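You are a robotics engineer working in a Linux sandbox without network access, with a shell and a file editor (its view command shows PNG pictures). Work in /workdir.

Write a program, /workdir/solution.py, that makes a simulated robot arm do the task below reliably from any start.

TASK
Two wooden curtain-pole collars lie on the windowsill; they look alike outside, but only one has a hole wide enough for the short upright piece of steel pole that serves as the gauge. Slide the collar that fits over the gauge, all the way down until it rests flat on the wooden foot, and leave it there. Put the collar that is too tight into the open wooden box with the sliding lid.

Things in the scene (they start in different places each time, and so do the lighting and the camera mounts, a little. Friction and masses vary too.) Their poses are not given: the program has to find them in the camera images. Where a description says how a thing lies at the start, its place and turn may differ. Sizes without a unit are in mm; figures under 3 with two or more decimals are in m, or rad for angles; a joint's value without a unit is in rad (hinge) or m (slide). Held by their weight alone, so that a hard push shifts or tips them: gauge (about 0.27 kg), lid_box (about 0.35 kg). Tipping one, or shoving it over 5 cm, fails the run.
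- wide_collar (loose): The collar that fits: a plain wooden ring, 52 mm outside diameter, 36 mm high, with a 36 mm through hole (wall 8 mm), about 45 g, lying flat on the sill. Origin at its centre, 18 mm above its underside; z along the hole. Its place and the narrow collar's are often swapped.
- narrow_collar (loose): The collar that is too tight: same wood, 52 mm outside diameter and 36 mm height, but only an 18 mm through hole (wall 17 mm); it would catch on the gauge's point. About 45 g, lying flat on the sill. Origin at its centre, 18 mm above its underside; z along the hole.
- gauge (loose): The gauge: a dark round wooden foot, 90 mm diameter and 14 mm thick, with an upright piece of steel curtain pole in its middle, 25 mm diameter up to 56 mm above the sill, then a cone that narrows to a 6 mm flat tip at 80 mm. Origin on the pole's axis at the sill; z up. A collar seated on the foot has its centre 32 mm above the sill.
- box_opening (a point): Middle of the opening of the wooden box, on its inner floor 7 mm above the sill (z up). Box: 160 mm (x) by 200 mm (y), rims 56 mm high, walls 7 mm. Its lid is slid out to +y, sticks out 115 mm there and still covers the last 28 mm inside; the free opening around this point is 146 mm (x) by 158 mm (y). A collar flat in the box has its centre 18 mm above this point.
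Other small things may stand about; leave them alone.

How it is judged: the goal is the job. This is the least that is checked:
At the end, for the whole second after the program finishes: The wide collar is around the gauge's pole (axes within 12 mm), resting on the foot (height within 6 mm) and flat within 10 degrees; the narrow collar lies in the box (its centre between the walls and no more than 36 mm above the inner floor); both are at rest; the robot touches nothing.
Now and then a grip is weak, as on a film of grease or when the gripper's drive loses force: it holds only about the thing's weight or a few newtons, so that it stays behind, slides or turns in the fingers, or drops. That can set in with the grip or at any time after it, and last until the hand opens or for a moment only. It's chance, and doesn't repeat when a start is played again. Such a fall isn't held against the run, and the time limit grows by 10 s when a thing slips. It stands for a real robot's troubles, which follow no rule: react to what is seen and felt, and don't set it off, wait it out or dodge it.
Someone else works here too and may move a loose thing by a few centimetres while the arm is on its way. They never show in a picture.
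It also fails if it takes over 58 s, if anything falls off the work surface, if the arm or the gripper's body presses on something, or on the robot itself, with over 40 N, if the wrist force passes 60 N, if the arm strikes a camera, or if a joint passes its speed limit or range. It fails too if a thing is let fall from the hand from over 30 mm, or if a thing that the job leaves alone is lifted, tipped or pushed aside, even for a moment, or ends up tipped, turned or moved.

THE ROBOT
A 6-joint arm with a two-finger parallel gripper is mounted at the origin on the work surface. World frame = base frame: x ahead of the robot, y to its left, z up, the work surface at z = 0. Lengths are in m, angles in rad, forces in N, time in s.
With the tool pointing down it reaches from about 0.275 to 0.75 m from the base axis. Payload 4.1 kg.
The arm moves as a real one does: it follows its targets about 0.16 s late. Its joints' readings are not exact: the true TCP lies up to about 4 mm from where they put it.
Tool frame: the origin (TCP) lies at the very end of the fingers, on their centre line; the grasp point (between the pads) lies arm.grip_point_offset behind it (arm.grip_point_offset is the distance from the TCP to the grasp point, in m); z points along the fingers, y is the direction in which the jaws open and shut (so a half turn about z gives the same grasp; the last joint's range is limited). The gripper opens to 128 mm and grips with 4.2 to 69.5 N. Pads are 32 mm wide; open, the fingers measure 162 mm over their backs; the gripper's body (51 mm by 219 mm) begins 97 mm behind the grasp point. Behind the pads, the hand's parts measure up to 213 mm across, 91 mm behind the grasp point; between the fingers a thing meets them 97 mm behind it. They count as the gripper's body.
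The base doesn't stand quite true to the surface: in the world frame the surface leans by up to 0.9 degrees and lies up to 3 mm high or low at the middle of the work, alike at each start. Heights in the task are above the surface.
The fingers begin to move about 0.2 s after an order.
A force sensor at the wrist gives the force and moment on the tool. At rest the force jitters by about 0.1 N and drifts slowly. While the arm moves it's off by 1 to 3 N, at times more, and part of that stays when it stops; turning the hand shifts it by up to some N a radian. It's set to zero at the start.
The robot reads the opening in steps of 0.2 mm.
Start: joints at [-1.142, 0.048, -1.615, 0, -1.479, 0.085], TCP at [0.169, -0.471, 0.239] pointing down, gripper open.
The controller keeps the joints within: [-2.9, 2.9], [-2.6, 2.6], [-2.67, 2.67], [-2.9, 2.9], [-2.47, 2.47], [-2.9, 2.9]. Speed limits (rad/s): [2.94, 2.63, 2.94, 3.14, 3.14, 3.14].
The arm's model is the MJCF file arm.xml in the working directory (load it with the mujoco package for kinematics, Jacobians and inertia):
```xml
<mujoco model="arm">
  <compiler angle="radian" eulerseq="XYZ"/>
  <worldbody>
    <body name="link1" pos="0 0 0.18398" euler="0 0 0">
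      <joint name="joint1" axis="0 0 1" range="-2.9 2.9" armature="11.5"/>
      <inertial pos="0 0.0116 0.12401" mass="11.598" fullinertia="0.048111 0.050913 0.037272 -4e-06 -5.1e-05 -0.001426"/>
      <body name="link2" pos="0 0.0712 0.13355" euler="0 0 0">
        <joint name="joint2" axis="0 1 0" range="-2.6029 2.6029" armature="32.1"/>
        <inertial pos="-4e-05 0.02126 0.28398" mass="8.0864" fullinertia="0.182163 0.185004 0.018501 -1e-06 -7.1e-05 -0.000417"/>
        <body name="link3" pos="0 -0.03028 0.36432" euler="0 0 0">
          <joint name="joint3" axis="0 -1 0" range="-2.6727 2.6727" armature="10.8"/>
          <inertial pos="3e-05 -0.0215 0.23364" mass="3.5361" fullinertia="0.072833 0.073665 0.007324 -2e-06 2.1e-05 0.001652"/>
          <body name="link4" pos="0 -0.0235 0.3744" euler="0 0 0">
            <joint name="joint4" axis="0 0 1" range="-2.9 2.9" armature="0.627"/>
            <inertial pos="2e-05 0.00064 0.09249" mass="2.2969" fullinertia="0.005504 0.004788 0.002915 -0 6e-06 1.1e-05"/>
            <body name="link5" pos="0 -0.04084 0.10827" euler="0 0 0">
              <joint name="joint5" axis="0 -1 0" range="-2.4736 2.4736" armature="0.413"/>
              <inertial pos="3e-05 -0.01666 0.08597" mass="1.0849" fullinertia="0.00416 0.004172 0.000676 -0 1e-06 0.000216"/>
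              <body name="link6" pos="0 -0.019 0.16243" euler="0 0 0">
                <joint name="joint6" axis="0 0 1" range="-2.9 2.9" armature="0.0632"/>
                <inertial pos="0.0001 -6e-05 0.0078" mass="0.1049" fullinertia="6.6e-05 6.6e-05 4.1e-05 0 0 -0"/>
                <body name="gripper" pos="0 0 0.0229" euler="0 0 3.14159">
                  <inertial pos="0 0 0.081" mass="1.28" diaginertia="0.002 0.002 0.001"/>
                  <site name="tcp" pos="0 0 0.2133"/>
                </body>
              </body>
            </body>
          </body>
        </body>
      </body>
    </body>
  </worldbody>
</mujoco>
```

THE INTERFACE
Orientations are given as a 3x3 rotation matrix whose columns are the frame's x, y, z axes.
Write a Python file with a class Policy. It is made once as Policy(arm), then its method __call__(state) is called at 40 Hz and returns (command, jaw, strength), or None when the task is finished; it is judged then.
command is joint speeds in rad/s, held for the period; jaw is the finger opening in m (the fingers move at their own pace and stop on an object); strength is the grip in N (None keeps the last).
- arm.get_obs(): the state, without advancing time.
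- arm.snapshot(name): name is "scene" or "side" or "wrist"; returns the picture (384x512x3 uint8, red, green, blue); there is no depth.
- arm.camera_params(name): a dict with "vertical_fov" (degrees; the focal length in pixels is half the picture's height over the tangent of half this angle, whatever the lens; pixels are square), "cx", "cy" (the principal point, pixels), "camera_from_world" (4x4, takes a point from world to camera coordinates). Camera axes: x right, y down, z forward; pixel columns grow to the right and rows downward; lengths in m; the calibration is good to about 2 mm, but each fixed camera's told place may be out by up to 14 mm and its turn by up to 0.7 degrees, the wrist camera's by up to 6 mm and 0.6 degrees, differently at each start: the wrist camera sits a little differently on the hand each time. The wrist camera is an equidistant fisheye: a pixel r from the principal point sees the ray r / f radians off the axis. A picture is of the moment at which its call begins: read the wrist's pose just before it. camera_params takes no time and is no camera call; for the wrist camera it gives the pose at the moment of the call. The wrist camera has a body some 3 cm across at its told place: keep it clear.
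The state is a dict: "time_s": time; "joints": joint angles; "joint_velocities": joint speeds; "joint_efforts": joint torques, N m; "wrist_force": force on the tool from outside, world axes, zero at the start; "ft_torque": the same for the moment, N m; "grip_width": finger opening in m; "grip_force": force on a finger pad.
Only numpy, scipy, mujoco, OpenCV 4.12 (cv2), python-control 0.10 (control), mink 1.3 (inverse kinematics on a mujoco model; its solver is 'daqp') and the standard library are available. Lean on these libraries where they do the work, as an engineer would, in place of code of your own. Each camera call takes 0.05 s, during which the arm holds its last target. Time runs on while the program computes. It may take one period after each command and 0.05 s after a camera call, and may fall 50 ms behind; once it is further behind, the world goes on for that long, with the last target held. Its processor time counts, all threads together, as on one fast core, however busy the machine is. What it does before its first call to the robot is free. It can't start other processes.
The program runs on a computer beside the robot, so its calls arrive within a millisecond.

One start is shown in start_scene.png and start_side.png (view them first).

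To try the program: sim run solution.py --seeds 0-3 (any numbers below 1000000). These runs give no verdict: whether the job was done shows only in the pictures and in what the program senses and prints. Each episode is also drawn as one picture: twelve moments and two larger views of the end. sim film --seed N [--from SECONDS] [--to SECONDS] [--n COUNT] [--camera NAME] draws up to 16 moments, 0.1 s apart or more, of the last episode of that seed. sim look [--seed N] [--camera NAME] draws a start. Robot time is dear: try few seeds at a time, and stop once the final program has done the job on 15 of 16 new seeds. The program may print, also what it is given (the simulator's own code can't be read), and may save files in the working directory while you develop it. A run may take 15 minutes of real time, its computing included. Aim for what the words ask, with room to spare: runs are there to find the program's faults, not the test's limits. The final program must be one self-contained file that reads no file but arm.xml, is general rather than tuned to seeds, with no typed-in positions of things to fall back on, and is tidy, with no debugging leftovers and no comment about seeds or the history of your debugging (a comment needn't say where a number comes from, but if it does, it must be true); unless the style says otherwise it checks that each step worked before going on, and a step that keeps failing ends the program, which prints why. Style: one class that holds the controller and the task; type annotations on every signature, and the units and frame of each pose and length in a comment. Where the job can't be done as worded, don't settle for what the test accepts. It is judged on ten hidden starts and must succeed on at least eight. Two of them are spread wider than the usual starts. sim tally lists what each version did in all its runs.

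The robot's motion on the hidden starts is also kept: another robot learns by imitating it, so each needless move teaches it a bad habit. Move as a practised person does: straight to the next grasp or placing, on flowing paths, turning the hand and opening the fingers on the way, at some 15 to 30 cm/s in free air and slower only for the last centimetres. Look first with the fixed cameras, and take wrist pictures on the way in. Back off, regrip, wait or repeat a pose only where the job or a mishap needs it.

View /workdir/start_scene.png

View /workdir/start_side.png

```bash
cd /workdir; ls -la; cat arm.xml | head -5; sim --help; nproc; python3 -V
```

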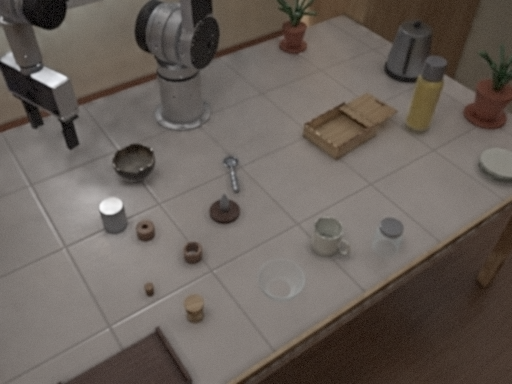

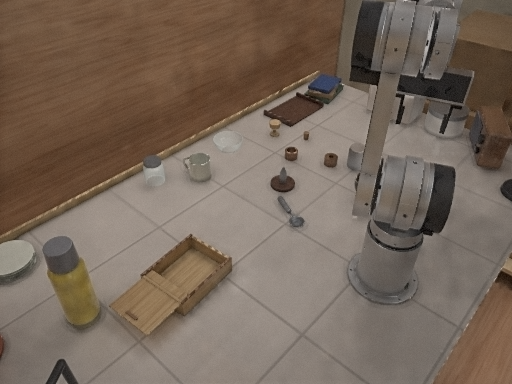

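```text
total 544
drwxr-xr-x  3 agent agent   4096 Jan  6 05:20 .
drwxr-xr-x 23 root  root    4096 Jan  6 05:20 ..
-rw-r--r--  1 agent agent   2093 Jan  1  1970 arm.xml
drwxr-xr-x  2 agent agent   4096 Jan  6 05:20 pics
-rw-r--r--  1 agent agent 265589 Jan  1  1970 start_scene.png
-rw-r--r--  1 agent agent 272696 Jan  1  1970 start_side.png
<mujoco model="arm">
  <compiler angle="radian" eulerseq="XYZ"/>
  <worldbody>
    <body name="link1" pos="0 0 0.18398" euler="0 0 0">
      <joint name="joint1" axis="0 0 1" range="-2.9 2.9" armature="11.5"/>
usage: sim [-h] {run,look,film,tally} ...

positional arguments:
  {run,look,film,tally}

options:
  -h, --help            show this help message and exit
4
Python 3.13.15
```

```bash
cd /workdir; for c in run look film tally; do sim $c --help; done; ls pics; sim look --seed 1; sim look --seed 2 --camera wrist; ls pics
```

```text
usage: sim run [-h] [--seeds SEEDS] [--film] program

positional arguments:
  program

options:
  -h, --help     show this help message and exit
  --seeds SEEDS
  --film
usage: sim look [-h] [--seed SEED] [--camera CAMERA]

options:
  -h, --help       show this help message and exit
  --seed SEED
  --camera CAMERA
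usage: sim film [-h] [--seed SEED] [--from START] [--to STOP] [--n N]
                [--camera CAMERA]

options:
  -h, --help       show this help message and exit
  --seed SEED
  --from START
  --to STOP
  --n N
  --camera CAMERA
usage: sim tally [-h] [program]

positional arguments:
  program

options:
  -h, --help  show this help message and exit
picture: /workdir/pics/look_1.png
picture: /workdir/pics/look_2.png
look_1.png
look_2.png
```

View /workdir/pics/look_1.png

View /workdir/pics/look_2.png

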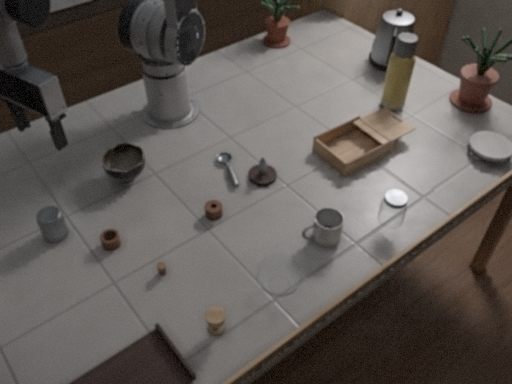

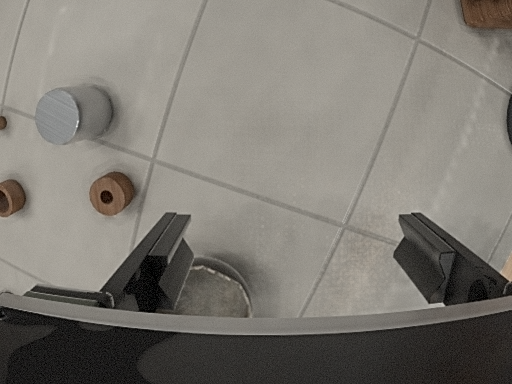

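```bash
cd /workdir; mkdir -p data; cat > cap.py <<'E'
import numpy as np, pickle, time, glob
class Policy:
    def __init__(s, arm):
        s.arm=arm
    def __call__(s, st):
        a=s.arm; d={'st':st,'off':a.grip_point_offset}
        for n in ('scene','side','wrist'):
            d[n]=(a.camera_params(n),[a.snapshot(n) for _ in range(3 if n!='wrist' else 1)])
        k=len(glob.glob('data/s*.pkl'))
        pickle.dump(d,open(f'data/s{time.time():.3f}.pkl','wb'))
        print(st, a.grip_point_offset, [ (n,d[n][0]) for n in ('scene','side','wrist')] if k<2 else '', [x for x in dir(a) if x[0]!='_'])
        return None
E
time sim run cap.py --seeds 0-11 | cut -c1-1500 | head -90; ls data pics
```

```text
seed 0: ran (1.65 s)
  peaks (forces smoothed over 0.04 s; joint_speed as a share of its limit): {'wrist_N': 0.04, 'joint_speed': 0.0}
  printed:
    {'time_s': 0.0, 'joints': array([-1.14210987e+00,  4.81858277e-02, -1.61559855e+00,  7.66067832e-05,
           -1.47894243e+00,  8.48917209e-02]), 'joint_velocities': array([ 9.11486453e-04, -5.48571726e-04, -1.90079804e-03, -3.53335866e-05,
           -1.25943442e-03, -8.25554484e-05]), 'joint_efforts': array([ 3.91466969e-01, -3.73916648e+01,  3.01684670e+01, -1.35307726e+00,
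           -2.31506772e-02,  6.69679981e-03]), 'wrist_force': array([0., 0., 0.]), 'ft_torque': array([-4.90049063e-05, -6.89514688e-04,  4.17094606e-04]), 'grip_force': 0.0, 'grip_width': 0.128384} 0.0115  ['IKError', 'camera_params', 'get_obs', 'grip_point_offset', 'snapshot']
seed 1: ran (1.65 s)
  peaks (forces smoothed over 0.04 s; joint_speed as a share of its limit): {'wrist_N': 0.04, 'joint_speed': 0.0}
  printed:
    {'time_s': 0.0, 'joints': array([-1.14210598e+00,  4.81893919e-02, -1.61560397e+00,  7.27355147e-05,
           -1.47894133e+00,  8.49020080e-02]), 'joint_velocities': array([-0.00041635,  0.00038746, -0.00161759,  0.0006839 ,  0.00243551,
            0.00159287]), 'joint_efforts': array([ 3.95127137e-01, -3.74137978e+01,  3.01768208e+01, -1.35057067e+00,
           -4.49927823e-03,  1.56632091e-02]), 'wrist_force': array([0., 0., 0.]), 'ft_torque': array([0.00799187, 0.0053276 , 0.00301142]), 'grip_force': 0.0, 'grip_width': 0.128384} 0.0115 [('scene', {'vertical_fov': 40.59731403305824, 'cx': 252.6163258838264, 'cy': 185.35972184390107, 'camera_from_world': array([[ 6.16505519e-01,  7.87348587e-01, -1.77416464e-03,
            -2.98169469e-01],
           [ 5.52287941e-01, -4.34053374e-01, -7.11741314e-01,
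            -2.67975151e-01],
           [-5.61158600e-01,  4.37812599e-01, -7.02439431e-01,
             1.85141189e+00],
           [ 0.00000000e+00,  0.00000000e+00,  0.00000000e+00,
             1.00000000e+00]])}), ('side', {'vertical_fov': 47.06722587529288, 'cx': 259.5710166280729, 'cy': 186.67102935941065, 'camera_from_world': array([[-0.76775401, -0.6407354 , -0.00345366,  0.37005764],
           [-0.38595818,  0.46675911, -0.79572119,  0.24636881],
           [ 0.51145877, -0.60958516, -0.60565325,  1.27606519],
           [ 0.        ,  0.        ,  0.        ,  1.        ]])}), ('wrist', {'vertical_fov': 58.127364413025695, 'cx': 258.60919721140027, 'cy': 185.4698274674848, 'camera_from_world': array([[-9.41391468e-01, -3.37315340e-01,  6.82167993e-04,
             2.14383839e-02],
           [-3.26293471e-01,  9.11140286e-01,  2.51706077e-01,
             4.50504980e-01],
           [-8.55258717e-02,  2.36731367e-01, -9.67803485e-01,
             5.63024997e-01],
           [ 0.00000000e+00,  0.00000000e+00,  0.00000000e+00,
             1.00000000e+00]])})] ['IKError', 'camera_params', 'get_obs', 'grip_point_offset', 'snapshot']
seed 2: ran (1.65 s)
  peaks (forces smoothed over 0.04 s; joint_speed as a share of its limit): {'wrist_N': 0.04, 'joint_speed': 0.0}
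  printed:
    {'time_s': 0.0, 'joints': array([-1.14210074e+00,  4.81895251e-02, -1.61560147e+00,  7.62441052e-05,
           -1.47894556e+00,  8.49051282e-02]), 'joint_velocities': array([-0.0006558 , -0.00081139,  0.00124316,  0.00145662,  0.00150511,
           -0.00149446]), 'joint_efforts': array([ 3.91527604e-01, -3.74286758e+01,  3.01678074e+01, -1.35341374e+00,
           -2.16191471e-02, -1.22127872e-02]), 'wrist_force': array([0., 0., 0.]), 'ft_torque': array([-0.00012268,  0.00116104,  0.00087554]), 'grip_force': 0.0, 'grip_width': 0.128384} 0.0115 [('scene', {'vertical_fov': 40.59731403305824, 'cx': 252.6163258838264, 'cy': 185.35972184390107, 'camera_from_world': array([[ 0.60636745,  0.79482211, -0.0240069 , -0.2857181 ],
           [ 0.55989534, -0.44819116, -0.69688011, -0.2799343 ],
           [-0.5646554 ,  0.40912406, -0.71678573,  1.86191653],
           [ 0.        ,  0.        ,  0.        ,  1.        ]])}), ('side', {'vertical_fov': 47.06722587529288, 'cx': 259.5710166280729, 'cy': 186.67102935941065, 'camera_from_world': array([[-0.75226393, -0.65880675,  0.00852266,  0.38370264],
           [-0.40273017,  0.44954626, -0.79731836,  0.27250215],
           [ 0.52144739, -0.60322618, -0.60349879,  1.29117987],
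           [ 0.        ,  0.        ,  0.        ,  1.        ]])}), ('wrist', {'vertical_fov': 58.127364413025695, 'cx': 258.60919721140027, 'cy': 185.4698274674848, 'camera_from_world': array([[-9.41391468e-01, -3.37315340e-01,  6.82167993e-04,
             2.14363431e-02],
           [-3.26293471e-01,  9.11140286e-01,  2.51706077e-01,
             4.50505248e-01],
           [-8.55258717e-02,  2.36731367e-01, -9.67803485e-01,
             5.63025494e-01],
           [ 0.00000000e+00,  0.00000000e+00,  0.00000000e+00,
             1.00000000e+00]])})] ['IKError', 'camera_params', 'get_obs', 'grip_point_offset', 'snapshot']
seed 3: ran (1.65 s)
  peaks (forces smoothed over 0.04 s; joint_speed as a share of its limit): {'wrist_N': 0.04, 'joint_speed': 0.0}
  printed:
    {'time_s': 0.0, 'joints': array([-1.14210451e+00,  4.81888253e-02, -1.61560535e+00,  7.58021255e-05,
           -1.47893609e+00,  8.48999588e-02]), 'joint_velocities': array([-9.72019050e-04,  1.00836252e-03,  2.32234647e-04,  1.83884326e-03,
           -3.77001594e-05, -1.04353672e-03]), 'joint_efforts': array([ 3.77400847e-01, -3.74536724e+01,  3.01640049e+01, -1.33447770e+00,
           -1.36543558e-02, -2.47509530e-03]), 'wrist_force': array([0., 0., 0.]), 'ft_torque': array([-0.00629155,  0.00098543,  0.00479621]), 'grip_force': 0.0, 'grip_width': 0.128384} 0.0115  ['IKError', 'camera_params', 'get_obs', 'grip_point_offset', 'snapshot']
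seed 4: ran (1.65 s)
  peaks (forces smoothed over 0.04 s; joint_speed as a share of its limit): {'wrist_N': 0.04, 'joint_speed': 0.0}
  printed:
    {'time_s': 0.0, 'joints': array([-1.14210506e+00,  4.81895557e-02, -1.61560257e+00,  7.89206260e-05,
           -1.47894052e+00,  8.48996936e-02]), 'joint_velocities': array([-2.58564000e-04,  5.03665481e-04, -5.24065026e-04, -9.32785990e-05,
           -5.44620357e-04,  3.74197338e-04]), 'joint_efforts': array([ 3.88584052e-01, -3.74417717e+01,  3.01639293e+01, -1.34672036e+00,
           -3.67138169e-02, -9.29092317e-03]), 'wrist_force': array([0., 0., 0.]), 'ft_torque': array([ 0.00111607, -0.00208743,  0.00976813]), 'grip_force': 0.0, 'grip_width': 0.128384} 0.0115  ['IKError', 'camera_params', 'get_obs', 'grip_point_offset', 'snapshot']
seed 5: ran (1.65 s)
  peaks (forces smoothed over 0.04 s; joint_speed as a share of its limit): {'wrist_N': 0.04, 'joint_speed': 0.0}
  printed:
    {'time_s': 0.0, 'joints': array([-1.14210422e+00,  4.81854318e-02, -1.61560358e+00,  6.98711719e-05,
           -1.47893978e+00,  8.48948068e-02]), 'joint_velocities': array([ 0.00047306,  0.00207546, -0.00091403, -0.00094999,  0.00093342,
           -0.00011275]), 'joint_efforts': array([ 3.90253580e-01, -3.74727065e+01,  3.01470235e+01, -1.33894090e+00,
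           -4.12439243e-02,  7.80338297e-03]), 'wrist_force': array([0., 0., 0.]), 'ft_torque': array([-0.00940076, -0.00330635, -0.00080202]), 'grip_force': 0.0, 'grip_width': 0.128384} 0.0115  ['IKError', 'camera_params', 'get_obs', 'grip_point_offset', 'snapshot']
seed 6: ran (1.65 s)
  peaks (forces smoothed over 0.04 s; joint_speed as a share of its limit): {'wrist_N': 0.04, 'joint_speed': 0.0}
  printed:
    {'time_s': 0.0, 'joints': array([-1.14211022e+00,  4.81847930e-02, -1.61560372e+00,  7.41336263e-05,
           -1.47894685e+00,  8.49044569e-02]), 'joint_velocities': array([-0.00108673,  0.00170448,  0.00016356, -0.00024489, -0.00027353,
            0.00051745]), 'joint_efforts': array([ 3.83335567e-01, -3.74435532e+01,  3.01666907e+01, -1.33090306e+00,
           -5.46578359e-03,  7.49277913e-03]), 'wrist_force': array([0., 0., 0.]), 'ft_torque': array([ 0.00116275, -0.00629114,  0.00433797]), 'grip_force': 0.0, 'grip_width': 0.128384} 0.0115  ['IKError', 'camera_params', 'get_obs', 'grip_point_offset', 'snapshot']
seed 7: ran (1.65 s)
  peaks (forces smoothed over 0.04 s; joint_speed as a share of its limit): {'wrist_N': 0.04, 'joint_speed': 0.0}
  printed:
    {'time_s': 0.0, 'joints': array([-1.14210879e+00,  4.81896883e-02, -1.61560455e+00,  6.83776254e-05,
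           -1.47894048e+00,  8.48960663e-02]), 'joint_velocities': array([-0.0008144 ,  0.00012151,  0.00012355,  0.00093674,  0.0019338 ,
           -0.00119248]), 'joint_efforts': array([ 3.88145782e-01, -3.74245233e+01,  3.01530101e+01, -1.31480643e+00,
           -3.45521395e-02, -2.35273822e-02]), 'wrist_force': array([0., 0., 0.]), 'ft_torque': array([ 0.00741363, -0.00258408, -0.00684504]), 'grip_force': 0.0, 'grip_width': 0.128384} 0.0115  ['IKError', 'camera_params', 'get_obs', 'grip_point_offset', 'snapshot']
seed 8: ran (1.65 s)
  peaks (forces smoothed over 0.04 s; joint_speed as a share of its limit): {'wrist_N': 0.04, 'joint_speed': 0.0}
  printed:
    {'time_s': 0.0, 'joints': array([-1.14210573e+00,  4.81870134e-02, -1.61561065e+00,  7.84338324e-05,
data:
s1799212898.144.pkl
s1799212898.204.pkl
s1799212898.582.pkl
s1799212898.933.pkl
s1799212901.171.pkl
s1799212901.471.pkl
s1799212901.726.pkl
s1799212902.229.pkl
s1799212904.294.pkl
s1799212904.611.pkl
s1799212904.878.pkl
s1799212905.241.pkl

pics:
look_1.png
look_2.png

real	0m9.717s
user	0m0.028s
sys	0m0.000s
```

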